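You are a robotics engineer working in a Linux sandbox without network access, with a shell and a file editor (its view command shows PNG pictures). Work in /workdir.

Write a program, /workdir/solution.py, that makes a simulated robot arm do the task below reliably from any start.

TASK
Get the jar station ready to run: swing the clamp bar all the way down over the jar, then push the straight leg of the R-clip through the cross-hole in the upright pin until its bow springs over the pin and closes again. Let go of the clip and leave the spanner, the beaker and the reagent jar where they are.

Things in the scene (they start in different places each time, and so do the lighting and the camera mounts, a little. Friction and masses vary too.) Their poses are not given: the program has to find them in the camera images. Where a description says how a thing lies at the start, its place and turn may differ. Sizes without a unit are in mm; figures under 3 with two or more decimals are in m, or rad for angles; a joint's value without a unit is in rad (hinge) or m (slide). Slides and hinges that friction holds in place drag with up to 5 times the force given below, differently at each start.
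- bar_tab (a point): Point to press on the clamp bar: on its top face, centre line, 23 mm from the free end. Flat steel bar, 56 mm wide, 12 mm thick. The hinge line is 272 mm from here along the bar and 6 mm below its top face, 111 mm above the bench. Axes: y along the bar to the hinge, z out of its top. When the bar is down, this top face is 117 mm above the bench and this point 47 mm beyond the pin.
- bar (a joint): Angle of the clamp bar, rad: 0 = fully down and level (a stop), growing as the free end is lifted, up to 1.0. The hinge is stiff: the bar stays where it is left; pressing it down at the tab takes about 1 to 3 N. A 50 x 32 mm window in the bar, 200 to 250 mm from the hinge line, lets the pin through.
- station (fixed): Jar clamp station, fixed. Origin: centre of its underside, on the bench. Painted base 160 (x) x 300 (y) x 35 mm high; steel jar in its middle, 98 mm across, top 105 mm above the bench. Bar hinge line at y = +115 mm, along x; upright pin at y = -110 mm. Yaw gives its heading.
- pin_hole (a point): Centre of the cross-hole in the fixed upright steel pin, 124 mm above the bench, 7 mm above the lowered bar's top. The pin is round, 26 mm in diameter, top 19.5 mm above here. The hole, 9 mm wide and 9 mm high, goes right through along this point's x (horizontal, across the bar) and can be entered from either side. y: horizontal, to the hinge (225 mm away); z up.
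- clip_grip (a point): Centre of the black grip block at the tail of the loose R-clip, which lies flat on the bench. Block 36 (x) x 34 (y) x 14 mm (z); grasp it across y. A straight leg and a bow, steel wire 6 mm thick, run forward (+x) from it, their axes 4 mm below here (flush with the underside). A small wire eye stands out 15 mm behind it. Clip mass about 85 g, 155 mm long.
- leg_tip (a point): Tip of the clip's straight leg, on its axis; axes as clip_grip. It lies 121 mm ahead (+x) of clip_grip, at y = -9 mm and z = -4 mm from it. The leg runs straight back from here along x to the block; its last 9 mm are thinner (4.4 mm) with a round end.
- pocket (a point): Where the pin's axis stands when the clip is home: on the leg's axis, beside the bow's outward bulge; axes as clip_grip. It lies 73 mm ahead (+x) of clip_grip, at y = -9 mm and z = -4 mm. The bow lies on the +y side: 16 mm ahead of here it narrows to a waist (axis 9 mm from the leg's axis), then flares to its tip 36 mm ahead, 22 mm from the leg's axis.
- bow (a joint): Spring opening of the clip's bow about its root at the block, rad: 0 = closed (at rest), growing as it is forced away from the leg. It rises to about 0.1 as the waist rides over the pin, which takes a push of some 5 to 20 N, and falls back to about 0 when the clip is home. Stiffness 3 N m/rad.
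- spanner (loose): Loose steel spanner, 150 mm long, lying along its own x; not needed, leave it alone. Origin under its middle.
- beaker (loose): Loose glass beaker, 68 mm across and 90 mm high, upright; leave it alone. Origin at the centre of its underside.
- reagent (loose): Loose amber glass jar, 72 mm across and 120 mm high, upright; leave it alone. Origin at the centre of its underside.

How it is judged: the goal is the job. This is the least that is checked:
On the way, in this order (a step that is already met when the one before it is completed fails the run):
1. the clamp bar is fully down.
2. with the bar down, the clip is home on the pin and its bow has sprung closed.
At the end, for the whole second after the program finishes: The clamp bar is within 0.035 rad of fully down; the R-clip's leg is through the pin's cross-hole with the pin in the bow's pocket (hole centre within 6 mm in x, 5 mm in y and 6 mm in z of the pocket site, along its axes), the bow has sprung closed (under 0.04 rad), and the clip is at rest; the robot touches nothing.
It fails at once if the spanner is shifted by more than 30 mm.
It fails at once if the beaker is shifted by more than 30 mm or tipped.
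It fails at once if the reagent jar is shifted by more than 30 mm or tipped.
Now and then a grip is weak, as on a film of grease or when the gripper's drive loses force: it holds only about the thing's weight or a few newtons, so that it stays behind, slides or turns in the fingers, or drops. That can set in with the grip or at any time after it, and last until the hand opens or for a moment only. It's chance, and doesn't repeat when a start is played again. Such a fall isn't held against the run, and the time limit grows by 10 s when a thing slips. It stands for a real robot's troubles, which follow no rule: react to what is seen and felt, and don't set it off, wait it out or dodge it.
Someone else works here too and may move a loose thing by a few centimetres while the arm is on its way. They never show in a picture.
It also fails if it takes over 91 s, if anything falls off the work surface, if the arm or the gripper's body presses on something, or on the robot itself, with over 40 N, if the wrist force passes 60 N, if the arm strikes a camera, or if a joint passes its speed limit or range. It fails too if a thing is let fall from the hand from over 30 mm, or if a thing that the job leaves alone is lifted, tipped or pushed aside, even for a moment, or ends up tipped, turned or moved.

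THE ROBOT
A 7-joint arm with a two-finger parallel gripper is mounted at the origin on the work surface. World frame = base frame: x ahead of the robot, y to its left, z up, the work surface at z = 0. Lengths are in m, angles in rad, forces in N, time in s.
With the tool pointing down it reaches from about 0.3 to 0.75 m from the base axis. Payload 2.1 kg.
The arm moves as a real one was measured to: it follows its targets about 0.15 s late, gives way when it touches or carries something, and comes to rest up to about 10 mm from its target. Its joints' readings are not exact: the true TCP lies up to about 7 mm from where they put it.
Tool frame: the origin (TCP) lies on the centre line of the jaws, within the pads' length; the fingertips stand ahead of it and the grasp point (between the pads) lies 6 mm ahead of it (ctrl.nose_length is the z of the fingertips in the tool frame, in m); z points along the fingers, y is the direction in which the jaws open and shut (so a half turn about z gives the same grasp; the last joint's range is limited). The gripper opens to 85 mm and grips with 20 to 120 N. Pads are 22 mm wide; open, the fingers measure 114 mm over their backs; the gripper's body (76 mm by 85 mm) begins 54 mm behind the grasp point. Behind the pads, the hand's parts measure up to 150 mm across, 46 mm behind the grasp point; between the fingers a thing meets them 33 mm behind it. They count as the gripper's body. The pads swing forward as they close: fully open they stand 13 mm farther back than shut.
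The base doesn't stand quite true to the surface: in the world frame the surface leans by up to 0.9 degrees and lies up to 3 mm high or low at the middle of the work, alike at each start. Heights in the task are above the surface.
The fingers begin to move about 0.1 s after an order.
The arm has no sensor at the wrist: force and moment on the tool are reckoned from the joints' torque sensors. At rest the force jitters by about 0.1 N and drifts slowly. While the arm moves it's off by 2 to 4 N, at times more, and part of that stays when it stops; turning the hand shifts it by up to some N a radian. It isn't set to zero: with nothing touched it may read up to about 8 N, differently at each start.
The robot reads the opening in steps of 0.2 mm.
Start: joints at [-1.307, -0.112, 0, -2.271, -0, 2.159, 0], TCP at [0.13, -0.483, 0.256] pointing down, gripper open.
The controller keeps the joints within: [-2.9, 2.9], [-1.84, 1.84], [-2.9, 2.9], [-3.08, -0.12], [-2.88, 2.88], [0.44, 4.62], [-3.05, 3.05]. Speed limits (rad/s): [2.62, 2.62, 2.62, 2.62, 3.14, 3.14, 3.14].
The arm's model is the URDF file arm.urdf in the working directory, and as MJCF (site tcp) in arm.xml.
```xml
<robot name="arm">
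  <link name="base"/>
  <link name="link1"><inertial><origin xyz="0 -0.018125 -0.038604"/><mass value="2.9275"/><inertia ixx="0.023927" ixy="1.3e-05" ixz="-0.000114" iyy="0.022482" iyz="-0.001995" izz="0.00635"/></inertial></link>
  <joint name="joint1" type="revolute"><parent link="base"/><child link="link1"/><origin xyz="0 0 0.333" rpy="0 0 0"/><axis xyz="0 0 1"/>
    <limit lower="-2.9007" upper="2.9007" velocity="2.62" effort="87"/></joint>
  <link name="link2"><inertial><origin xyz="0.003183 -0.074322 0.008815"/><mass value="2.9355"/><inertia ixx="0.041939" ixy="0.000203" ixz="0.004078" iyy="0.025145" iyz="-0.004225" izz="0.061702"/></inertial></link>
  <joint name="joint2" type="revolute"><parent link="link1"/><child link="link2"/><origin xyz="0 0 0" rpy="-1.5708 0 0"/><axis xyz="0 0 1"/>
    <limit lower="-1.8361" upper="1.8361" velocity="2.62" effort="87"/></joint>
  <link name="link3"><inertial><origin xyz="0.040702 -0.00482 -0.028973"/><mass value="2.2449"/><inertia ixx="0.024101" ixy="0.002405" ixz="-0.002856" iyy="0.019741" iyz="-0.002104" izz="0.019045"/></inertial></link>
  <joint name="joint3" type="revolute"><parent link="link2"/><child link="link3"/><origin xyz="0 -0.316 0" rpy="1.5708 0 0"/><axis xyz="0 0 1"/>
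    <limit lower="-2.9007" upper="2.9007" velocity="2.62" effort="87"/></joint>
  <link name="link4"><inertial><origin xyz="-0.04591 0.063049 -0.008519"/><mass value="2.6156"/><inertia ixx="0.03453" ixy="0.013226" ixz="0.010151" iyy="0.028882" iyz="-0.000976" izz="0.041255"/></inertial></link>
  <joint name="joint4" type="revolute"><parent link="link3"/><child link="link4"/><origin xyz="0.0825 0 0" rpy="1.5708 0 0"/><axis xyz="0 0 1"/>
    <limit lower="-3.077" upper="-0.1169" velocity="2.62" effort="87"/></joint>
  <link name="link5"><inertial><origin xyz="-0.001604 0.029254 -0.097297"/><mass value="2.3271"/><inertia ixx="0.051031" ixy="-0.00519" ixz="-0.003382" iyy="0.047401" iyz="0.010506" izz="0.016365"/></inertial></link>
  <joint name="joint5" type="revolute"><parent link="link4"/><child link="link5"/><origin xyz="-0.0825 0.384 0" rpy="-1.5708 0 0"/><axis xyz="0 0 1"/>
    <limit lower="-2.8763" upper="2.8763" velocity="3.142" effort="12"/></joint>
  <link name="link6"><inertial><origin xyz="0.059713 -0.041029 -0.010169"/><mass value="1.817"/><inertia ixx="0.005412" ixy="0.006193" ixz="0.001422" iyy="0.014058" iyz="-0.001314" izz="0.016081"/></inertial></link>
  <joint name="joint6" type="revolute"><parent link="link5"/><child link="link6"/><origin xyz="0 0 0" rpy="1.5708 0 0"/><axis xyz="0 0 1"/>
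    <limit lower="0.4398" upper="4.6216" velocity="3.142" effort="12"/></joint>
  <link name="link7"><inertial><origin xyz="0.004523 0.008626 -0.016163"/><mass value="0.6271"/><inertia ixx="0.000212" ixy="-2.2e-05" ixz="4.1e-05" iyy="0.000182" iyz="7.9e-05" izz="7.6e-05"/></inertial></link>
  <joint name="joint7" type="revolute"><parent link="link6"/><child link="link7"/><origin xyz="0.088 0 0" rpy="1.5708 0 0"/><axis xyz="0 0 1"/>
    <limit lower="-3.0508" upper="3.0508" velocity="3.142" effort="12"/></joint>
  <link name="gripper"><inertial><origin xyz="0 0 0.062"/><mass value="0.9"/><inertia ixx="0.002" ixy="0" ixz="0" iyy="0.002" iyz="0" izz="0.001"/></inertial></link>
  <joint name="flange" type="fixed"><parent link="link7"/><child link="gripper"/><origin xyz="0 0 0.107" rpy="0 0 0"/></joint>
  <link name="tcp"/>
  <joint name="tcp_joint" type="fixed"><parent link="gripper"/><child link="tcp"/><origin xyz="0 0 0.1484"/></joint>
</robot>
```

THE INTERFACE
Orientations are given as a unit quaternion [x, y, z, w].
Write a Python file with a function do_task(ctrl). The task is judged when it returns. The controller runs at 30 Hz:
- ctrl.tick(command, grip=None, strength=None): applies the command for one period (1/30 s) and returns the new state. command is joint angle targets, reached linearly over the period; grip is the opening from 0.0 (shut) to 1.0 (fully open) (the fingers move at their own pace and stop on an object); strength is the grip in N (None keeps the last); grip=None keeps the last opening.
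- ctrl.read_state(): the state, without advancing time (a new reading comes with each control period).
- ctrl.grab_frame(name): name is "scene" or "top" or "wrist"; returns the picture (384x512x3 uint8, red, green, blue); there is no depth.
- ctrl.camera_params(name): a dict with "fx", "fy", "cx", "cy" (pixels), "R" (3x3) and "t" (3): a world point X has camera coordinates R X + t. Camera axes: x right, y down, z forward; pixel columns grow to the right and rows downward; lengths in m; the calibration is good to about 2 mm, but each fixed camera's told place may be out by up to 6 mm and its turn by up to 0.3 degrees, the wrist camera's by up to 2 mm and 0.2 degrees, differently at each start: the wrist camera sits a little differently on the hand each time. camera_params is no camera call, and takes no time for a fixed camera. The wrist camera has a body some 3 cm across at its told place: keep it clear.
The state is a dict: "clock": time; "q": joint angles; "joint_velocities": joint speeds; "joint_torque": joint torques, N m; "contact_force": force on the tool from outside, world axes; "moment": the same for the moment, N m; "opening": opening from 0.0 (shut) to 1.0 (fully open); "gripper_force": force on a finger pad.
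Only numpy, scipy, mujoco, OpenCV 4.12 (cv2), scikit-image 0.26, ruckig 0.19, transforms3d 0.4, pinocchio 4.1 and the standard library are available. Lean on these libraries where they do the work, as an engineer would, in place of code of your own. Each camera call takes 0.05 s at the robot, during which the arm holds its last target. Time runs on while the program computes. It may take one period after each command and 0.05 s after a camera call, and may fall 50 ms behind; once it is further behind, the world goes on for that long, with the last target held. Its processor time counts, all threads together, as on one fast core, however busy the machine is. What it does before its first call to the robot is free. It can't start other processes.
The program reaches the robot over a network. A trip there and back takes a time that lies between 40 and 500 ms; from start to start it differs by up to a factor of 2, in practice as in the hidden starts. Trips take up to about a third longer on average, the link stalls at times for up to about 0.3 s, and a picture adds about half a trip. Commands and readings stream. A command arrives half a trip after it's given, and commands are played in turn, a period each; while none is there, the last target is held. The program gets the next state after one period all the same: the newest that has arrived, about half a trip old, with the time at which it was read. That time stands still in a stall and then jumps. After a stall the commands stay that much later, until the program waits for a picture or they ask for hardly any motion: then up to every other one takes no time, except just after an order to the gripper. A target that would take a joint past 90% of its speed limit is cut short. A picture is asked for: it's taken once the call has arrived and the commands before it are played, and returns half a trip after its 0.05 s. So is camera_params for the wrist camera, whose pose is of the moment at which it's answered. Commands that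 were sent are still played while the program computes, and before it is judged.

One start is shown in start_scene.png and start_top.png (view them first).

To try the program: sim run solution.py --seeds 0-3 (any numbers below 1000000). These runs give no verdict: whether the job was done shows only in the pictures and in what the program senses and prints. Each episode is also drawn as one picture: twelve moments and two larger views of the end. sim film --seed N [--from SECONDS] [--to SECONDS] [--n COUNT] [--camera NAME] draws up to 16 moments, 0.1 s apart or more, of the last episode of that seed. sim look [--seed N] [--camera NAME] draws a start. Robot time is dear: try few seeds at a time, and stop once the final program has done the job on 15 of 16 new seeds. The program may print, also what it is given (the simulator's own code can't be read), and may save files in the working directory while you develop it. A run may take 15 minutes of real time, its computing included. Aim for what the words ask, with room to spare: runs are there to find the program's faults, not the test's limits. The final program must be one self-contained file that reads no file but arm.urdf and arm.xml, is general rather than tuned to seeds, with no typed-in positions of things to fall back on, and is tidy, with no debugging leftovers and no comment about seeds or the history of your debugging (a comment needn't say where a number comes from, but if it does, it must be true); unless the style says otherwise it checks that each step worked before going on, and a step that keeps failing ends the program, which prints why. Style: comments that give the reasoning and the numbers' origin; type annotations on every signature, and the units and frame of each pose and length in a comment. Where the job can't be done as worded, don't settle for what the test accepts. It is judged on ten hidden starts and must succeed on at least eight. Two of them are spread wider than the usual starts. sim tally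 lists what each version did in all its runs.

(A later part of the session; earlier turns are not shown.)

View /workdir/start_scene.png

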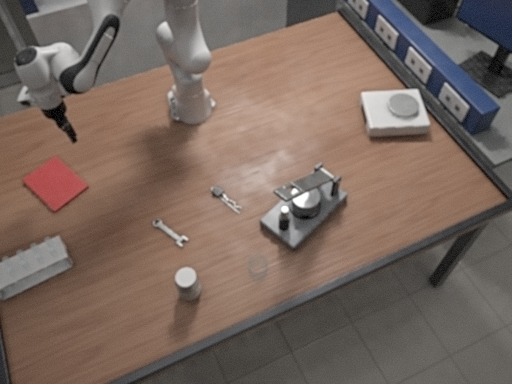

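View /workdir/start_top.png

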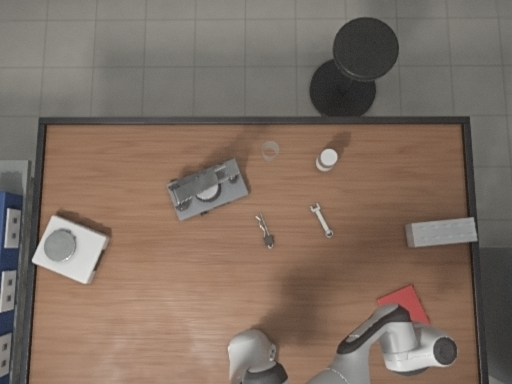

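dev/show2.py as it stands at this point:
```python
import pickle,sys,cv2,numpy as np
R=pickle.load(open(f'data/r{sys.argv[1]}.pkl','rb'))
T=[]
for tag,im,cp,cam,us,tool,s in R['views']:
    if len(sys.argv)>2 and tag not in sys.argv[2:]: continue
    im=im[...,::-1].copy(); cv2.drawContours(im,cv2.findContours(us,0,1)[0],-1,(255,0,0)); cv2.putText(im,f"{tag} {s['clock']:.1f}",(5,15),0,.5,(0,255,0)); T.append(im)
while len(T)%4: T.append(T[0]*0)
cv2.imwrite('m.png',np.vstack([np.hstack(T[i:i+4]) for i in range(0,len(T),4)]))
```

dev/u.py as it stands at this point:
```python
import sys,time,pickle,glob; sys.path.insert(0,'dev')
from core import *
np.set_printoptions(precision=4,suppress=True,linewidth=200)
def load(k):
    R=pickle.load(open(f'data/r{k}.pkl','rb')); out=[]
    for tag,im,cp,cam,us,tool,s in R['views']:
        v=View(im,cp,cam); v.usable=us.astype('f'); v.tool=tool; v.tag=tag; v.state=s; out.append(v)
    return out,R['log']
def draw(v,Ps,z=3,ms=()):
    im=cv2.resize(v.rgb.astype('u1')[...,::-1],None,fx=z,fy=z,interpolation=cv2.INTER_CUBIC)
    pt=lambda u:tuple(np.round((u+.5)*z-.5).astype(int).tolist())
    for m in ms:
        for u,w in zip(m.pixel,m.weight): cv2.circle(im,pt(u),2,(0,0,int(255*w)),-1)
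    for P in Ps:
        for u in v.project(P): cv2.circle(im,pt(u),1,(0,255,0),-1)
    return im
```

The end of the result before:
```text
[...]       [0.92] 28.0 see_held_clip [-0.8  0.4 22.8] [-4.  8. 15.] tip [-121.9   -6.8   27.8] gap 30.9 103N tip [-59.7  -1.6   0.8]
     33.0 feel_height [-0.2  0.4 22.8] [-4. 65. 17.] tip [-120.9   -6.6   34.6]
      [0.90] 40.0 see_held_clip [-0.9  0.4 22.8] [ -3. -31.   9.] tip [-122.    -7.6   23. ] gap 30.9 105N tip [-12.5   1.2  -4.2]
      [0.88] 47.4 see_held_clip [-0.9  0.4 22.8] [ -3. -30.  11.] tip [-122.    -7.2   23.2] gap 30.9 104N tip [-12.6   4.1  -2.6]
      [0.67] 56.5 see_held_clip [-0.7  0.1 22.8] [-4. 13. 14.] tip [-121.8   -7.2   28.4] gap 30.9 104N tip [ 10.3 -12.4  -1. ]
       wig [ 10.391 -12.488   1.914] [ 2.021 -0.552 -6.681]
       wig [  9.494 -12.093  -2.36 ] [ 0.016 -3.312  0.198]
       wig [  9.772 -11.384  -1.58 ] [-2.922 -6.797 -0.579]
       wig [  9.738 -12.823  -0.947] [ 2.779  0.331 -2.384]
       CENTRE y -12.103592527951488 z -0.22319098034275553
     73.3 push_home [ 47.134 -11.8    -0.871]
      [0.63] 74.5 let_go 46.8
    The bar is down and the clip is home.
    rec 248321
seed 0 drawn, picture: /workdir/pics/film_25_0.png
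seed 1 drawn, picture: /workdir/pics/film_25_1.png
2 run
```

```bash
cd /workdir; python dev/show2.py 248321; cat > dev/trace.py <<'E'
from u import *
k,t0,t1,n=sys.argv[1],float(sys.argv[2]),float(sys.argv[3]),int(sys.argv[4])
R=pickle.load(open(f'data/r{k}.pkl','rb')); i=[i for i,v in enumerate(R['views']) if v[0]=='carry_to_pin' and v[6]['clock']<t0+1][-1]
F,_,held=R['ctx'][i][:3]; H=np.linalg.inv(F@pose(HOLE)); L=[l for l in R['log'] if t0<=l[2]['clock']<=t1]; f0=L[0][2]['contact_force']; m0=L[0][2]['moment']
for c,kw,s in L[::n]: print(f"{s['clock']:.2f}",(1e3*apply(H@forward(c)@held,LEG_TIP)).round(1),(1e3*apply(H@forward(s['q'])@held,LEG_TIP)).round(1),(1e3*turn_of(H@forward(s['q'])@held)).round(),(H[:3,:3]@(s['contact_force']-f0)).round(1),(H[:3,:3]@(s['moment']-m0)).round(2),round(s['gripper_force']),round(s['opening']*85,1))
E
python dev/trace.py 248321 29.5 40.2 4; echo; python dev/trace.py 3481 31 34 3
```

View /workdir/m.png

```text
29.52 [-13.1  -0.7   5.8] [-13.5  -1.2  10.3] [  5. -26. -13.] [0. 0. 0.] [0. 0. 0.] 103 30.9
29.66 [-14.4  -0.4   4.7] [-13.1  -1.8  10. ] [  1. -23. -10.] [ 0.8 -0.4  0.1] [ 0.01 -0.14  0.05] 103 30.9
29.78 [-15.6  -0.    4. ] [-13.2  -1.8   9.8] [  1. -23.  -9.] [ 0.9 -0.7 -0.1] [-0.05 -0.35  0.03] 103 30.9
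29.92 [-16.9   0.4   3.8] [-13.5  -1.7   9.6] [  1. -21.  -8.] [ 1.1 -1.1  0. ] [-0.11 -0.42  0.03] 104 30.9
30.04 [-18.2   0.7   3.2] [-13.9  -1.5   9.2] [  2. -20.  -7.] [ 0.9 -1.2  0.6] [-0.12 -0.44  0.04] 104 30.9
30.19 [-19.5   1.    2.2] [-14.3  -1.3   8.9] [  2. -18.  -7.] [ 0.8 -0.9  0.9] [-0.14 -0.53  0.  ] 104 30.9
30.32 [-20.8   1.3   1.1] [-14.7  -1.    8.6] [  3. -17.  -7.] [ 0.7 -0.3  0.8] [-0.14 -0.63 -0.04] 104 30.9
30.46 [-22.1   1.5   0.1] [-15.1  -0.8   8.3] [  4. -16.  -6.] [2.  0.2 1.2] [-0.14 -0.73 -0.11] 104 30.9
30.59 [-23.4   1.7  -1. ] [-15.5  -0.5   8. ] [  4. -14.  -6.] [2.  0.2 1.4] [-0.14 -0.79 -0.13] 104 30.9
30.73 [-24.6   1.9  -2.1] [-15.8  -0.3   7.7] [  5. -13.  -5.] [2.4 0.4 1.7] [-0.14 -0.87 -0.15] 104 30.9
30.85 [-25.7   1.9  -3.1] [-16.1  -0.1   7.4] [  5. -12.  -5.] [2.6 0.2 2.2] [-0.15 -0.9  -0.15] 104 30.9
30.98 [-26.7   1.9  -4.2] [-16.4   0.1   7.2] [  6. -11.  -4.] [ 2.8 -0.1  2.3] [-0.16 -0.95 -0.12] 104 30.9
31.12 [-27.6   1.9  -5.2] [-16.7   0.2   6.9] [  6. -10.  -4.] [2.6 0.  2.5] [-0.14 -1.03 -0.1 ] 104 30.9
31.25 [-28.5   1.8  -6.3] [-17.2   0.3   6.5] [ 6. -9. -3.] [ 2.5 -0.1  3.1] [-0.13 -1.09 -0.07] 104 30.9
31.38 [-29.2   1.6  -7.4] [-17.6   0.4   6.1] [ 7. -8. -2.] [ 2.5 -1.   3.5] [-0.16 -1.2  -0.02] 104 30.9
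31.52 [-29.8   1.5  -8.4] [-18.    0.4   5.7] [ 7. -8. -2.] [ 2.2 -1.1  4. ] [-0.17 -1.27  0.  ] 104 30.9
31.65 [-30.3   1.4  -9.5] [-18.4   0.4   5.3] [ 7. -7. -1.] [ 1.6 -0.6  4.9] [-0.15 -1.3  -0.  ] 104 30.9
31.77 [-30.7   1.2 -10.5] [-18.7   0.4   4.9] [ 7. -6. -1.] [ 1.7 -0.7  4.5] [-0.16 -1.39 -0.01] 104 30.9
31.93 [-31.    1.  -11.6] [-19.1   0.4   4.5] [ 7. -5. -0.] [ 1.6 -0.3  4.9] [-0.14 -1.48 -0.03] 104 30.9
32.04 [-31.3   0.9 -12.6] [-19.3   0.4   4.2] [ 6. -5.  1.] [ 2.1 -0.1  5.7] [-0.09 -1.53 -0.03] 104 30.9
32.17 [-31.5   0.7 -13.7] [-19.4   0.4   3.8] [ 5. -4.  1.] [ 1.8 -0.1  5.7] [-0.11 -1.62 -0.02] 104 30.9
32.33 [-31.6   0.6 -14.5] [-19.6   0.4   3.3] [ 4. -3.  2.] [ 1.5 -0.5  6.7] [-0.13 -1.68 -0.01] 104 30.9
32.44 [-31.6   0.5 -13.8] [-19.7   0.4   2.9] [ 2. -2.  2.] [ 1.6 -0.1  7.7] [-0.11 -1.66 -0.05] 104 30.9
32.58 [-31.6   0.5 -10.9] [-19.9   0.4   2.5] [ 1. -1.  3.] [ 1.6 -0.1  7.9] [-0.12 -1.8  -0.01] 104 30.9
32.72 [-31.6   0.3  -7.2] [-19.9   0.4   2.5] [ 1. -1.  3.] [ 1.2 -0.   8.2] [-0.11 -1.76  0.  ] 104 30.9
32.85 [-31.6   0.3  -4.9] [-19.8   0.4   2.5] [ 1. -1.  3.] [ 0.2 -0.3  8.2] [-0.12 -1.49 -0.01] 104 30.9
32.98 [-31.6   0.3  -4.5] [-19.7   0.1   2.8] [ 1. -2.  2.] [-1.2  0.7  8.5] [ 0.26 -0.99  0.15] 104 30.9
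33.12 [-31.8   0.4  -4.4] [-19.5   0.1   3.7] [ 0. -3.  3.] [-2.   0.6  6.7] [ 0.18 -0.9   0.14] 104 30.9
33.24 [-35.1   0.4  -3.3] [-19.5   0.1   4. ] [ 0. -3.  3.] [-1.9  0.4  6.9] [ 0.14 -0.87  0.11] 104 30.9
33.39 [-41.6   0.4  -1.1] [-19.5   0.    4.3] [-0. -3.  3.] [-1.2  0.1  6.2] [ 0.23 -0.92  0.21] 104 30.9
33.52 [-49.1   0.5   1.4] [-20.9  -1.    4.9] [-5. -2.  6.] [0.5 0.8 4.8] [ 0.11 -1.29  0.07] 104 30.9
33.65 [-56.3   0.6   3.8] [-28.6  -3.6   3.9] [-15.   7.  11.] [ 1.1 -1.3 -2.5] [ 0.01 -0.03  0.12] 103 30.9
33.77 [-61.5   0.6   5.5] [-44.8  -5.9  -2.9] [-24.  27.  15.] [ 2.3 -1.2 -3.9] [-0.06 -0.09  0.01] 103 30.9
33.92 [-63.2   0.6   6. ] [-56.7  -7.4  -1.7] [-34.  21.  17.] [-0.8 -0.6 -2.9] [-0.04 -0.05  0.02] 103 30.9
34.04 [-63.3   0.6   6. ] [-62.4  -5.    2.1] [-27.   7.  18.] [ 1.2 -2.  -3.7] [-0.08 -0.15  0.1 ] 103 30.9
34.18 [-62.8   0.6   6. ] [-67.2  -2.4   2.2] [-18.  -0.  18.] [ 0.7 -0.7 -2.7] [-0.02 -0.01  0.01] 103 30.9
34.33 [-61.6   0.6   6. ] [-68.4  -1.2   2. ] [-16.  -3.  19.] [ 0.4 -1.5 -2. ] [-0.04  0.04  0.09] 103 30.9
34.45 [-59.9   0.6   6. ] [-68.1  -1.2   2.3] [-17.  -4.  20.] [ 0.1 -1.6 -1.8] [-0.05  0.06  0.1 ] 103 30.9
34.58 [-58.2   0.6   6. ] [-67.9  -1.6   2.5] [-20.  -4.  20.] [ 0.1 -1.4 -1.2] [-0.02  0.1   0.07] 103 30.9
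34.73 [-56.5   0.9   6.4] [-67.4  -1.2   2.6] [-21.  -5.  21.] [-0.1 -1.5 -2. ] [-0.04  0.03  0.08] 103 30.9
34.86 [-54.8   1.8   7.8] [-66.7  -0.    1.6] [-22.  -5.  22.] [ 0.8 -1.3 -2.2] [-0.02  0.02  0.06] 103 30.9
34.98 [-53.2   2.7   9.1] [-65.2   0.    1.4] [-23.  -8.  21.] [ 0.6 -1.8 -1.9] [-0.04  0.05  0.1 ] 103 30.9
35.12 [-51.5   3.6  10.5] [-63.   -0.1   2.8] [-21. -16.  18.] [ 0.4 -0.4 -1.6] [ 0.01  0.08 -0.01] 103 30.9
35.25 [-49.8   4.4  11.7] [-60.7  -0.1   4.6] [-18. -24.  15.] [-0.  -0.5 -1.8] [-0.    0.09  0.02] 103 30.9
35.38 [-48.2   5.2  12.6] [-58.5   0.1   6.2] [-15. -33.  12.] [-0.9 -0.9 -2.8] [-0.04  0.04  0.08] 103 30.9
35.52 [-46.5   6.   12.9] [-56.5   0.4   7.7] [-11. -40.   9.] [-0.7 -1.2 -2.8] [-0.06  0.06  0.07] 103 30.9
35.64 [-44.8   6.5  13. ] [-54.8   1.4   8.9] [ -7. -46.   6.] [-0.3 -1.3 -2.7] [-0.08  0.06  0.08] 103 30.9
35.78 [-43.1   6.7  12.7] [-52.9   4.    9.5] [ -3. -53.   5.] [-1.  -1.  -1.6] [-0.03  0.19  0.06] 103 30.9
35.90 [-41.3   6.2  12.4] [-51.6   5.8   9.4] [ -1. -57.   4.] [-0.5 -0.5 -1.9] [-0.03  0.15  0.06] 103 30.9
36.04 [-39.6   5.4  12.2] [-50.5   5.9   8.3] [ -2. -60.   4.] [-0.8 -0.7 -0.9] [-0.01  0.25  0.06] 103 30.9
36.18 [-37.9   4.8  12.4] [-49.6   4.9   6.6] [ -4. -62.   4.] [-1.1 -0.7 -1.7] [-0.03  0.18  0.06] 103 30.9
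36.32 [-36.2   4.5  13. ] [-48.4   4.    5.6] [ -5. -63.   3.] [-1.5 -0.1 -2.2] [-0.01  0.2   0.02] 103 30.9
36.46 [-34.5   4.4  13.7] [-46.2   3.2   6.1] [ -5. -65.   2.] [-0.8 -0.8 -2.2] [-0.05  0.16  0.07] 103 30.9
36.58 [-32.7   4.4  14.2] [-44.    2.8   7.1] [ -4. -68.   0.] [ 0.2 -1.5 -3.9] [-0.1   0.01  0.08] 103 30.9
36.71 [-31.    4.5  14.4] [-41.9   2.9   8.3] [ -0. -71.  -4.] [-0.2 -1.7 -2.9] [-0.1   0.09  0.12] 103 30.9
36.85 [-29.3   4.5  14.3] [-39.6   3.2   9.5] [  4. -75.  -9.] [-0.5 -1.9 -3.2] [-0.12  0.09  0.16] 103 30.9
36.99 [-27.5   4.4  13.8] [-37.3   3.8  10.5] [ 10. -79. -13.] [-0.5 -2.3 -2.5] [-0.12  0.16  0.19] 103 30.9
37.12 [-25.8   4.   13.2] [-35.3   4.6  11.4] [ 15. -83. -13.] [ 0.3 -1.9 -2.8] [-0.13  0.12  0.15] 103 30.9
37.25 [-24.    3.4  12.2] [-33.1   5.3  12.2] [ 20. -87. -12.] [-0.  -1.7 -3.7] [-0.15  0.06  0.15] 103 30.9
37.38 [-22.2   2.7  11.1] [-30.9   5.2  12.7] [ 22. -90. -11.] [ 0.6 -0.8 -4.2] [-0.13  0.02  0.04] 103 30.9
37.52 [-20.5   2.1  10. ] [-28.5   4.6  12.7] [ 19. -92.  -9.] [ 0.6 -0.9 -3.5] [-0.11  0.07  0.06] 103 30.9
37.65 [-18.7   1.6   8.8] [-26.4   3.8  12.3] [ 14. -93.  -7.] [ 0.6 -1.2 -4. ] [-0.14  0.04  0.07] 103 30.9
37.78 [-16.9   1.3   7.8] [-24.2   2.6  11.7] [  8. -94.  -5.] [ 0.5 -0.8 -3.1] [-0.1   0.06  0.05] 103 30.9
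37.92 [-15.2   1.2   7. ] [-22.    1.8  11.1] [  3. -92.  -4.] [ 0.4  0.4 -2.7] [-0.04  0.01 -0.07] 103 30.9
38.05 [-13.4   1.4   6.3] [-20.    1.2  10.5] [ -0. -89.  -3.] [-0.3  0.5 -1.7] [-0.04  0.11 -0.05] 103 30.9
38.19 [-11.7   1.6   5.7] [-17.3   0.9  10.7] [ -2. -87.  -2.] [ 0.2 -0.2 -1.4] [-0.07 -0.03 -0.02] 103 30.9
38.31 [-9.9  1.9  5. ] [-15.6   1.   10.6] [ -3. -84.  -1.] [ 1.6 -1.7 -1.8] [-0.12 -0.18  0.05] 103 30.9
38.45 [-8.2  1.9  4.9] [-13.5   1.1  10.3] [ -3. -82.  -1.] [ 0.7 -2.7 -1.7] [-0.16 -0.17  0.15] 104 30.9
38.58 [-6.4  1.9  4.9] [-13.1   1.1   9. ] [ -2. -76.  -1.] [-2.  -1.7  0.9] [-0.1   0.42  0.09] 104 30.9
38.73 [-4.7  1.9  4.9] [-12.9   1.1   8. ] [  1. -70.  -1.] [-4.3 -1.2  3.2] [-0.07  0.96  0.03] 104 30.9
38.85 [-3.   1.9  4.9] [-12.8   1.    7.5] [  4. -66.  -2.] [-5.6 -1.5  3.9] [-0.1   1.27  0.05] 104 30.9
38.97 [-1.2  1.9  4.9] [-12.7   1.    7. ] [  6. -63.  -2.] [-6.9 -1.5  4.6] [-0.11  1.57  0.02] 104 30.9
39.11 [0.5 1.9 4.9] [-12.6   1.    6.3] [  9. -59.  -3.] [-8.9 -1.   6. ] [-0.09  2.   -0.01] 104 30.9
39.25 [2.2 1.9 4.9] [-12.5   1.    5.7] [ 12. -55.  -4.] [-10.8  -0.8   6.7] [-0.11  2.38 -0.02] 104 30.9
39.38 [2.7 1.9 4.9] [-12.4   1.    5.1] [ 14. -51.  -4.] [-12.3  -0.8   7.5] [-0.12  2.75 -0.01] 104 30.9
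39.52 [2.7 1.9 4.9] [-12.3   1.    4.5] [ 16. -47.  -5.] [-14.4  -0.7   8.6] [-0.09  3.08  0.02] 105 30.9
39.65 [2.7 1.9 4.9] [-12.3   1.    4.1] [ 17. -44.  -4.] [-14.6  -0.6   9. ] [-0.08  3.13 -0.  ] 105 30.9
40.05 [2.7 1.9 4.9] [-12.3   1.    4.1] [ 17. -44.  -4.] [-15.   -0.5   9. ] [-0.1   3.12 -0.01] 105 30.9
40.17 [1.6 2.  4.9] [-12.3   1.    4.1] [ 17. -44.  -4.] [-15.   -0.4   9.1] [-0.1   3.12 -0.01] 105 30.9

31.01 [-7.2  1.2  5.1] [-15.9   3.2  10.2] [ 14. -26.   1.] [0. 0. 0.] [0. 0. 0.] 100 31.2
31.11 [-8.1  0.5  4.4] [-13.2   3.7   9. ] [ 17. -24.   1.] [-1.   0.4 -0.2] [ 0.08  0.22 -0.03] 100 31.2
31.21 [-9.3 -0.3  3.9] [-12.2   3.7   7.3] [ 18. -20.  -0.] [-0.5  0.  -0.2] [-0.06  0.09 -0.03] 100 31.2
31.31 [-10.4  -1.1   3.8] [-11.6   3.1   6. ] [ 17. -17.  -1.] [ 1.1  0.1 -1. ] [ 0.01 -0.19  0.03] 100 31.2
31.41 [-11.5  -1.8   3.8] [-11.1   2.9   5.3] [ 17. -15.  -1.] [ 0.9  0.4 -0.5] [ 0.06 -0.19  0.03] 100 31.2
31.51 [-12.6  -2.5   3.7] [-11.6   2.8   4.5] [ 16. -11.  -1.] [ 0.3  0.7 -0.5] [ 0.13 -0.09  0.03] 100 31.2
31.61 [-13.8  -3.1   3.3] [-12.5   2.4   3.8] [15. -8. -1.] [-0.2  0.6 -0.3] [0.08 0.   0.02] 100 31.2
31.69 [-14.8  -3.6   2.6] [-13.1   2.    3.2] [13. -6. -1.] [ 0.3  0.9 -0.5] [ 0.14 -0.13  0.05] 100 31.2
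31.80 [-15.9  -4.    1.8] [-13.8   1.6   2.7] [12. -3. -1.] [-0.1  0.3  0.4] [ 0.07 -0.04  0.03] 100 31.2
31.82 [-17.   -4.3   1. ] [-14.    1.5   2.6] [11. -3. -1.] [0.  0.6 0.4] [ 0.09 -0.04  0.02] 100 31.2
32.01 [-18.   -4.7   0.2] [-15.1   0.8   1.7] [ 9.  1. -1.] [0.7 0.9 0.2] [ 0.13 -0.21  0.08] 100 31.2
32.09 [-19.   -4.8  -0.6] [-15.5   0.6   1.4] [ 8.  2. -1.] [0.9 0.7 0.3] [ 0.13 -0.24  0.07] 100 31.2
32.21 [-19.9  -4.9  -1.4] [-15.7   0.5   1.2] [ 8.  3. -1.] [0.7 0.7 0.9] [ 0.13 -0.23  0.06] 100 31.2
32.31 [-20.7  -5.   -2.2] [-16.1   0.5   0.8] [ 7.  4. -1.] [1.  0.9 1.1] [ 0.19 -0.32  0.06] 100 31.2
32.40 [-21.4  -5.1  -3. ] [-16.7   0.7   0.3] [ 7.  5. -0.] [0.9 1.6 1.8] [ 0.27 -0.41  0.06] 100 31.2
32.50 [-22.   -5.3  -3.8] [-17.3   0.8  -0.3] [7. 6. 1.] [0.1 1.4 1.7] [ 0.28 -0.33  0.03] 100 31.2
32.62 [-22.6  -5.4  -4.6] [-18.    0.9  -1. ] [6. 7. 1.] [ 0.  -0.2  2.8] [ 0.02 -0.41  0.05] 100 31.2
32.71 [-22.9  -5.6  -5.4] [-18.3   0.8  -1.3] [4. 7. 2.] [0.2 0.4 3.7] [ 0.06 -0.5   0.05] 100 31.2
32.81 [-23.2  -5.7  -5.9] [-18.6   0.6  -1.7] [3. 7. 2.] [-0.1  0.4  4.7] [ 0.04 -0.5   0.05] 100 31.2
32.91 [-23.2  -5.7  -5.5] [-18.9   0.4  -2. ] [1. 7. 3.] [-0.8  0.6  5.2] [ 0.08 -0.47  0.01] 100 31.2
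33.01 [-23.1  -5.7  -4. ] [-19.2   0.2  -2.3] [-1.  7.  3.] [-0.5  0.8  6.1] [ 0.09 -0.59  0.03] 100 31.2
33.10 [-23.1  -5.8  -1.4] [-19.4  -0.1  -2.6] [-3.  7.  3.] [-0.3  1.2  6.7] [ 0.13 -0.66  0.01] 100 31.2
33.21 [-23.1  -5.9   1.4] [-19.6  -0.3  -2.8] [-4.  6.  3.] [0.2 1.2 6.7] [ 0.15 -0.75  0.04] 100 31.2
33.31 [-23.1  -5.9   3.4] [-19.6  -0.4  -2.8] [-4.  6.  3.] [-0.   1.   6.6] [ 0.11 -0.69  0.03] 100 31.2
33.41 [-23.1  -5.9   4.1] [-19.6  -0.4  -2.8] [-4.  6.  3.] [0.1 0.9 6.6] [ 0.11 -0.69  0.02] 100 31.2
33.50 [-23.1  -5.9   4.1] [-19.5  -0.3  -2.6] [-5.  6.  3.] [-0.6  0.9  6. ] [ 0.08 -0.49 -0.03] 100 31.2
33.61 [-23.6  -5.9   4. ] [-19.1  -0.1  -1.3] [-6.  4.  4.] [-1.4  0.6  3.8] [ 0.09 -0.12 -0.01] 100 31.2
33.71 [-25.7  -5.9   3.8] [-18.8   0.   -0.3] [-6.  2.  4.] [-0.9  0.9  2. ] [ 0.18 -0.08  0.01] 100 31.2
33.81 [-29.9  -5.8   3.4] [-18.7  -0.1  -0. ] [-5.  2.  4.] [-0.9  1.3  1.7] [ 0.26 -0.07  0.01] 100 31.2
33.91 [-35.3  -5.8   2.9] [-18.9  -0.1  -0. ] [-5.  2.  4.] [-0.3  0.7  1.9] [ 0.16 -0.17  0.01] 100 31.2
```

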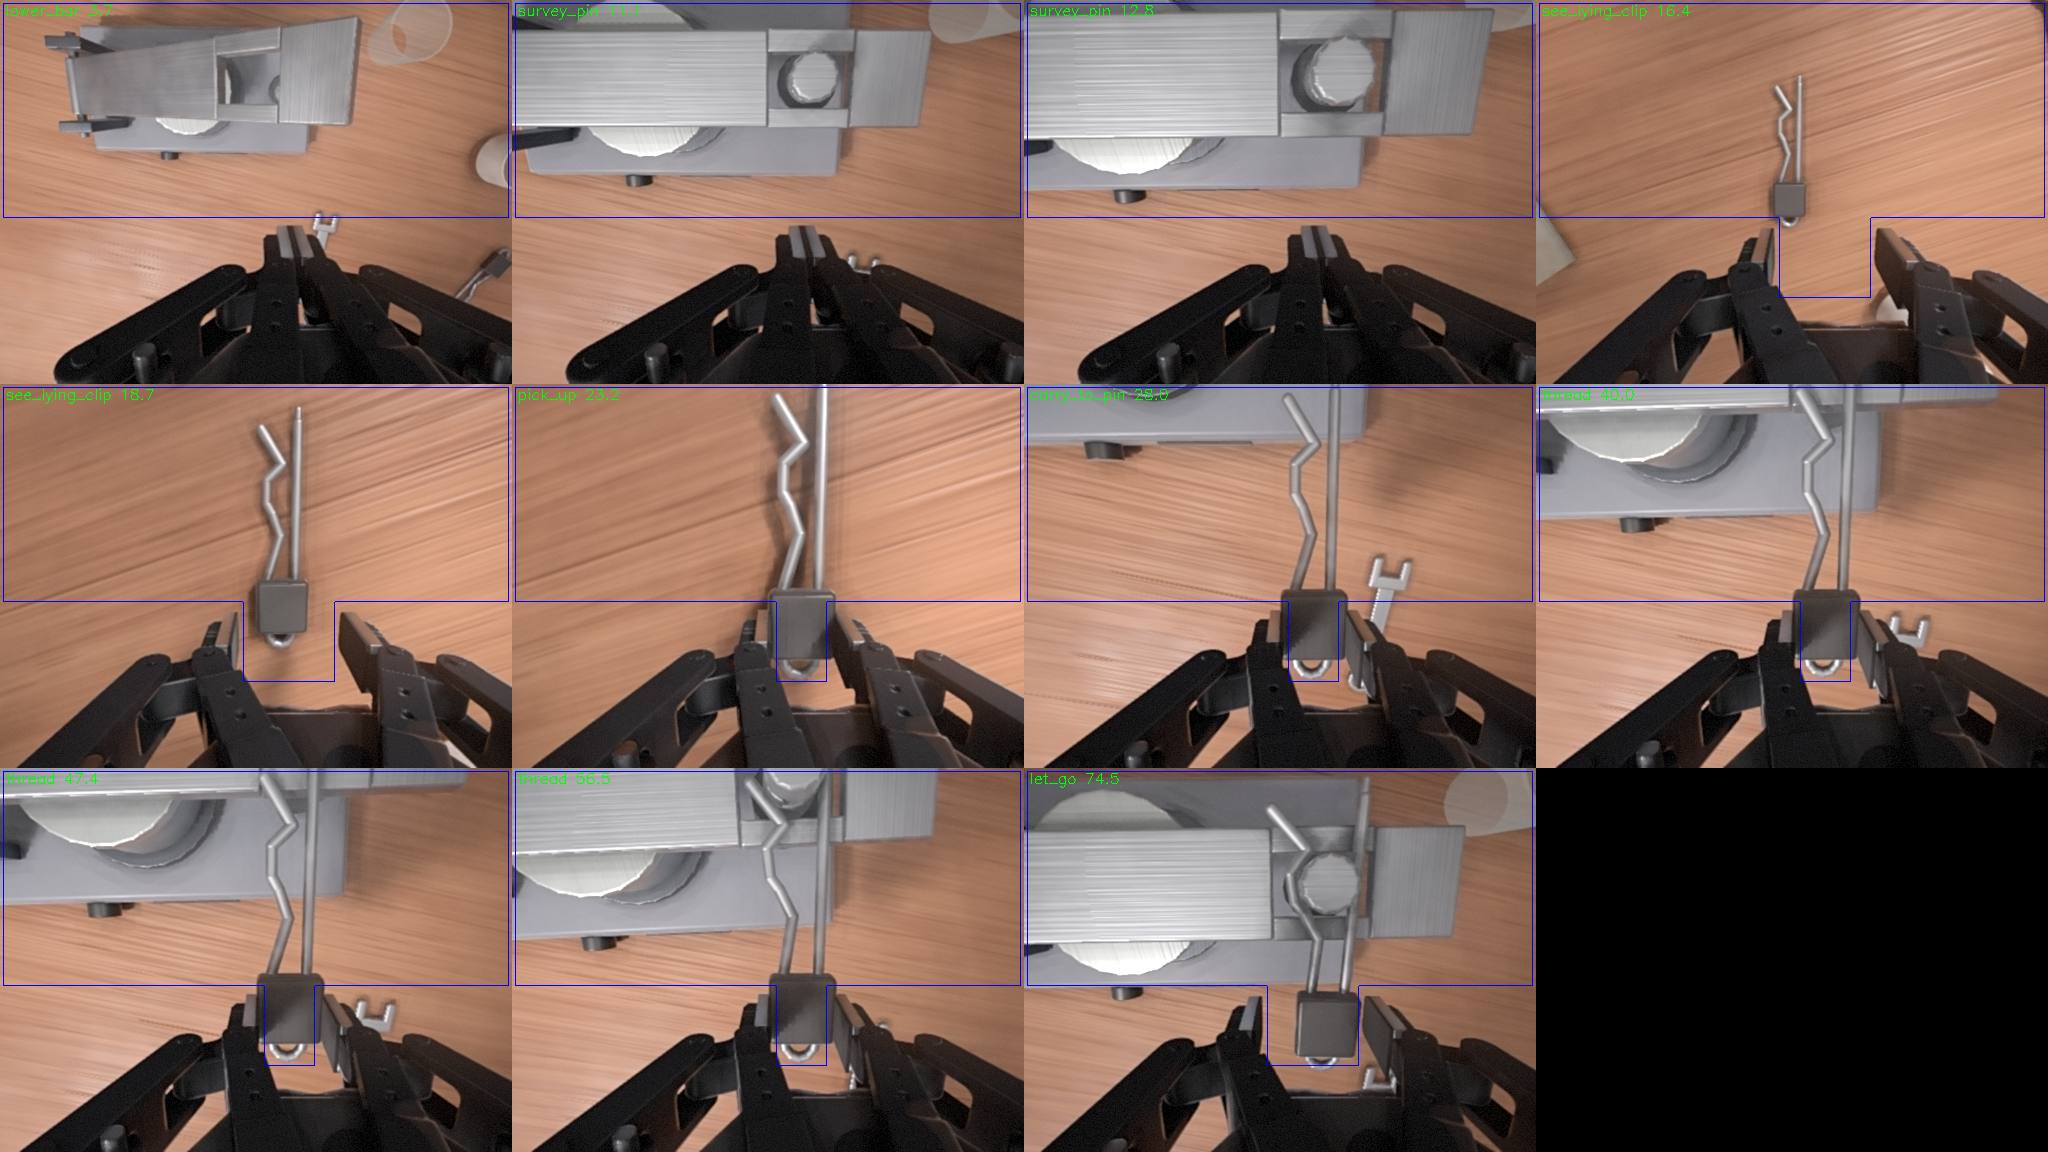

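```bash
cd /workdir; cp data/r248321.pkl data/rold1.pkl; cp data/r3481.pkl data/rold0b.pkl; cat > dev/t8.py <<'E'
from u import *
T=[]
for k in ('old0','old0b','old3','old1'):
    V,_=load(k); print(k,V[0].centre,V[0].focal,1e3*(np.linalg.inv(V[0].tool)@V[0].camera)[:3,3])
    for v in V:
        if v.tag in('pick_up','lifted','high','carry_to_pin','standoff','see_lying_clip'):
            v.usable[265:295]=v.usable[260]
            if v.tag=='see_lying_clip':
                j=Job.__new__(Job); j.robot=type('R',(),{'look':lambda s:v})(); j.station=Station(pose((5,5,0)),0); g=j.see_lying_clip(v.tool)
            else: g=best_clip(v,v.tool@np.linalg.inv(pose((0,0,.019),(0,np.pi,0))),x=steps(.004,.002),y=steps(.003,.0015),yaw=steps(.06,.015),pitch=steps(.2,.04))
            for _ in range(2): c,sh=fit_clip(v,g,(.005,.005,.01,.003,.2,.03)); g=c
            H=np.linalg.inv(v.tool)@c; print('  ',v.tag,(1e3*H[:3,3]).round(1),(1e3*turn_of(pose(rotvec=(0,np.pi,0))@H)).round(),(1e3*apply(H,LEG_TIP)).round(1),round(sh,2),(1e3*c[2,3]).round(1),round(-c[2,0],3))
            if v.tag in('pick_up','carry_to_pin') and k in('old0b','old1'):
                B=apply(c,block_outline(apply(np.linalg.inv(c),v.camera[:3,3]))); T.append(draw(v,[apply(c,WIRES[:,0]),B[:,0]],4)[:1300,940:1440])
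cv2.imwrite('m.png',np.hstack(T))
E
python dev/t8.py; python - <<'E'
import sys; sys.path.insert(0,'/workdir/dev')
from u import *
for k in ('old0b','old1'):
  V,log=load(k); print(k)
  t=[v.state['clock'] for v in V if v.tag=='pick_up'][0]
  for c,kw,s in [l for l in log if t-3.2<l[2]['clock']<t][::4]: print(round(s['clock'],2),(1e3*forward(c)[:3,3]).round(1),(1e3*forward(s['q'])[:3,3]).round(1),(1e3*forward(s['q'])[:2,2]).round(),s['contact_force'].round(1),round(s['gripper_force'],1),round(s['opening']*85,1))
E
```

View /workdir/m.png

```text
old0 [259.3489 189.4738] [290.0674 290.0674] [ -66.409    15.8936 -116.8872]
   see_lying_clip [  0.6  -7.1 169.6] [  5.  -4. -24.] [-120.2  -19.   173.1] 0.95 12.2 0.029
   see_lying_clip [-5.5 -3.  56.5] [  9. -36.  -8.] [-126.5  -13.    56.2] 0.94 12.1 -0.005
   pick_up [-1.3 -1.1 18.8] [  0. -15.  14.] [-122.5   -8.4   21. ] 0.96 27.3 -0.007
   carry_to_pin [-1.  -1.1 18.7] [  0. -38.  15.] [-122.2   -8.3   18.1] 0.96 127.5 0.088
   see_lying_clip [ 0.2 -0.8 19.7] [  2. -44.  -1.] [-120.8   -9.9   18.3] 0.84 10.9 -0.02
   see_lying_clip [ 1.1  5.5 57.6] [ 31. -13.  -9.] [-119.9   -4.5   60.3] 0.98 11.2 0.002
   pick_up [-1.1 -1.1 18.8] [ -1. -19.  30.] [-122.3   -6.5   20.6] 0.95 30.2 -0.01
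   carry_to_pin [-0.8 -1.1 18.7] [  0. -34.  29.] [-122.1   -6.5   18.6] 0.98 127.1 0.063
old0b [259.3489 189.4738] [290.0674 290.0674] [ -66.409    15.8936 -116.8872]
   see_lying_clip [  3.  -11.3 171.9] [-18.  37. -29.] [-117.4  -23.9  180.2] 0.98 9.5 0.053
   see_lying_clip [-5.8 -4.9 62.3] [-16. -22.  -6.] [-126.8  -14.7   63.5] 0.91 11.2 -0.004
   pick_up [-0.9 -1.3 19.6] [ 1. -8. 29.] [-122.1   -6.8   22.6] 0.95 31.7 -0.018
   carry_to_pin [-1.  -1.2 18.8] [  1. -30.  29.] [-122.3   -6.6   19.2] 0.94 133.2 -0.015
old3 [259.3489 189.4738] [290.0674 290.0674] [ -66.4109   15.894  -116.8884]
   lifted [-2.4 -0.7 17.4] [-0. 30. 35.] [-123.5   -5.5   25. ] 0.96 31.5 0.036
   high [-2.3 -0.7 17.9] [-0. 10. 37.] [-123.5   -5.3   23.2] 0.95 164.5 0.022
   standoff [-2.  -0.8 18.9] [  1. -13.  39.] [-123.3   -5.    21.3] 0.84 128.8 -0.028
old1 [259.3489 189.4738] [290.0674 290.0674] [ -66.4098   15.8937 -116.8897]
   see_lying_clip [ 21.7  21.8 168.4] [13. 19. -3.] [-99.2  12.5 174.8] 0.99 15.7 0.005
   see_lying_clip [ 5.1  1.  63.7] [ 8. 10. 14.] [-116.    -6.3   69. ] 0.91 13.7 -0.006
   pick_up [-2.2  0.4 21.3] [  1. 111.   2.] [-122.    -8.3   38.6] 0.93 31.8 0.14
   carry_to_pin [-1.8  0.7 21.1] [ 1. 85.  3.] [-122.1   -8.    35.4] 0.95 133.8 0.118
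old0b
20.75 [ 646.2 -103.2   48.4] [ 637.3 -106.1   55.3] [-18.  -6.] [ 5.6 -0.6 -2.5] 0.0 52.0
20.88 [ 647.4 -102.8   44.7] [ 638.1 -105.7   54.2] [-15.  -5.] [ 4.4 -0.7 -2.4] 0.0 52.0
21.02 [ 648.4 -102.6   40.8] [ 638.6 -105.3   50.7] [-12.  -5.] [ 4.3  0.2 -2.3] 0.0 52.0
21.15 [ 649.2 -102.5   37. ] [ 639.1 -105.    46.3] [-9. -4.] [ 4.2 -0.5 -2.1] 0.0 52.0
21.28 [ 650.  -102.4   33.5] [ 639.5 -104.8   42.1] [-7. -3.] [ 3.8  1.  -1.5] 0.0 52.0
21.42 [ 650.7 -102.4   30.3] [ 639.8 -104.6   38.5] [-5. -3.] [ 4.4  0.9 -1.1] 0.0 52.0
21.55 [ 651.3 -102.4   28.3] [ 640.3 -104.6   35.2] [-3. -3.] [ 4.1  1.3 -3. ] 0.0 52.0
21.68 [ 651.7 -102.4   27.8] [ 640.9 -104.5   32.2] [-2. -2.] [ 4.4  0.6 -4.1] 0.0 52.0
21.82 [ 652.  -102.5   27.8] [ 641.7 -104.6   30. ] [-1. -2.] [ 5.1  1.5 -3.1] 0.0 52.0
21.94 [ 652.1 -102.5   28. ] [ 642.5 -104.6   29.5] [-0. -2.] [ 4.5  1.  -2.5] 0.0 52.0
22.08 [ 652.1 -102.5   28.1] [ 643.2 -104.7   29.9] [ 1. -2.] [ 4.1  1.  -2.3] 0.0 52.0
22.15 [ 652.1 -102.5   28.1] [ 643.4 -104.7   30. ] [ 1. -2.] [ 4.   0.9 -2.7] 0.0 52.0
22.35 [ 652.1 -102.5   28.1] [ 644.6 -104.9   30.8] [ 5. -2.] [1.2 0.6 2.4] 68.2 32.0
22.48 [ 652.1 -102.5   28.1] [ 645.4 -104.8   31.1] [ 6. -2.] [ 4.5  1.2 -1.9] 100.1 31.2
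22.62 [ 652.7 -102.3   28.2] [ 645.4 -104.8   31.1] [ 6. -2.] [ 4.5  1.4 -1. ] 100.2 31.2
22.75 [ 652.7 -102.3   31.1] [ 645.4 -104.8   31.1] [ 6. -2.] [ 4.6  1.4 -1.2] 100.2 31.2
22.88 [ 652.7 -102.3   39.6] [ 645.4 -104.8   31.1] [ 6. -2.] [ 4.4  1.4 -1.3] 100.2 31.2
23.02 [ 652.7 -102.3   49.3] [ 645.5 -104.8   31.2] [ 6. -2.] [ 4.1  1.3 -2.6] 100.0 31.2
23.15 [ 652.7 -102.3   55.2] [ 646.9 -105.    32.3] [ 9. -2.] [ 4.2  0.9 -5.1] 99.9 31.2
23.28 [ 652.7 -102.3   56.1] [ 651.9 -105.8   37.4] [20. -4.] [ 3.   0.4 -4.9] 99.9 31.2
23.41 [ 652.7 -102.3   56.1] [ 655.5 -106.4   45.1] [32. -6.] [ 4. -0. -4.] 99.9 31.2
23.55 [ 652.7 -102.3   56.1] [ 656.5 -106.6   51.1] [34. -7.] [ 4.4 -0.1 -2.5] 99.9 31.2
23.68 [ 652.7 -102.3   56.1] [ 656.  -106.5   51.4] [32. -6.] [ 3.7 -1.1 -3.1] 99.9 31.2
old1
20.04 [ 495.7 -384.7   49.6] [ 490.3 -378.1   57.9] [-8.  9.] [ 0.1 -0.3 -0.8] 0.0 52.0
20.17 [ 496.2 -385.4   45.7] [ 490.7 -378.5   56.6] [-7.  8.] [ 0.4  0.5 -1. ] 0.0 52.0
20.3 [ 496.6 -386.    41.7] [ 491.  -378.8   52.9] [-5.  6.] [ 0.5  0.1 -1.9] 0.0 52.0
20.44 [ 497.  -386.6   37.8] [ 491.2 -379.1   48.2] [-4.  5.] [ 2.   0.8 -1.7] 0.0 52.0
20.57 [ 497.4 -387.1   34.2] [ 491.3 -379.4   44. ] [-3.  3.] [ 2.2 -0.3 -0.4] 0.0 52.0
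20.7 [ 497.6 -387.5   31.1] [ 491.7 -379.8   40.5] [-2.  2.] [ 1.5 -1.   1.5] 0.0 52.0
20.85 [ 497.8 -387.7   29.5] [ 492.2 -380.3   36.6] [-1.  1.] [ 0.9 -0.9 -0.2] 0.0 52.0
20.97 [ 497.8 -387.9   29.3] [ 492.5 -380.7   33.8] [-1.  0.] [ 1.4  0.  -0. ] 0.0 52.0
21.11 [ 497.8 -388.    29.5] [ 492.9 -381.2   31.5] [-1. -0.] [ 1.6 -0.8 -0.3] 0.0 52.0
21.24 [ 497.7 -387.9   29.9] [ 493.2 -381.7   31.2] [-0. -1.] [ 2.5 -0.5 -0.5] 0.0 52.0
21.38 [ 497.7 -387.9   29.9] [ 493.5 -382.1   31.6] [ 0. -1.] [ 1.8 -0.2 -0.4] 0.0 52.0
21.49 [ 497.7 -387.9   29.9] [ 493.6 -382.2   31.7] [ 0. -2.] [ 1.6  0.1 -0.3] 0.0 50.7
21.64 [ 497.7 -387.9   29.9] [ 494.  -383.5   32.6] [ 2. -4.] [ 1.2 -0.2  0.9] 100.4 31.2
21.77 [ 497.7 -387.9   29.9] [ 494.  -383.9   32.5] [ 2. -4.] [0.7 0.4 2.4] 100.5 31.2
21.91 [ 498.  -388.2   30.3] [ 494.  -383.9   32.4] [ 2. -4.] [ 0.8  0.5 -0.6] 23.0 33.4
22.05 [ 498.  -388.2   34.6] [ 494.  -383.8   32.2] [ 2. -4.] [ 0.7  0.  -0. ] 9.9 33.6
22.18 [ 498.  -388.2   43.9] [ 494.  -383.8   32.3] [ 2. -4.] [ 0.2  0.6 -0.2] 9.9 33.6
22.31 [ 498.  -388.2   53.2] [ 494.8 -384.4   33. ] [ 4. -5.] [ 0.4  0.6 -1.4] 9.7 33.6
22.45 [ 498.  -388.2   57.5] [ 498.6 -387.2   37.4] [ 12. -11.] [ 0.3  0.8 -1.9] 9.6 33.6
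22.57 [ 498.  -388.2   57.9] [ 501.9 -389.7   45.2] [ 22. -19.] [ 0.8  2.6 -0.3] 9.2 33.6
22.71 [ 498.  -388.2   57.9] [ 503.3 -390.7   52.4] [ 26. -22.] [ 1.8  2.5 -1.4] 103.1 30.9
22.84 [ 498.  -388.2   57.9] [ 503.2 -390.5   53.7] [ 25. -21.] [ 2.5  1.8 -1.1] 103.1 30.9
22.98 [ 498.  -388.2   57.9] [ 502.7 -390.1   53.2] [ 24. -21.] [ 2.3  2.2 -0.9] 103.2 30.9
```

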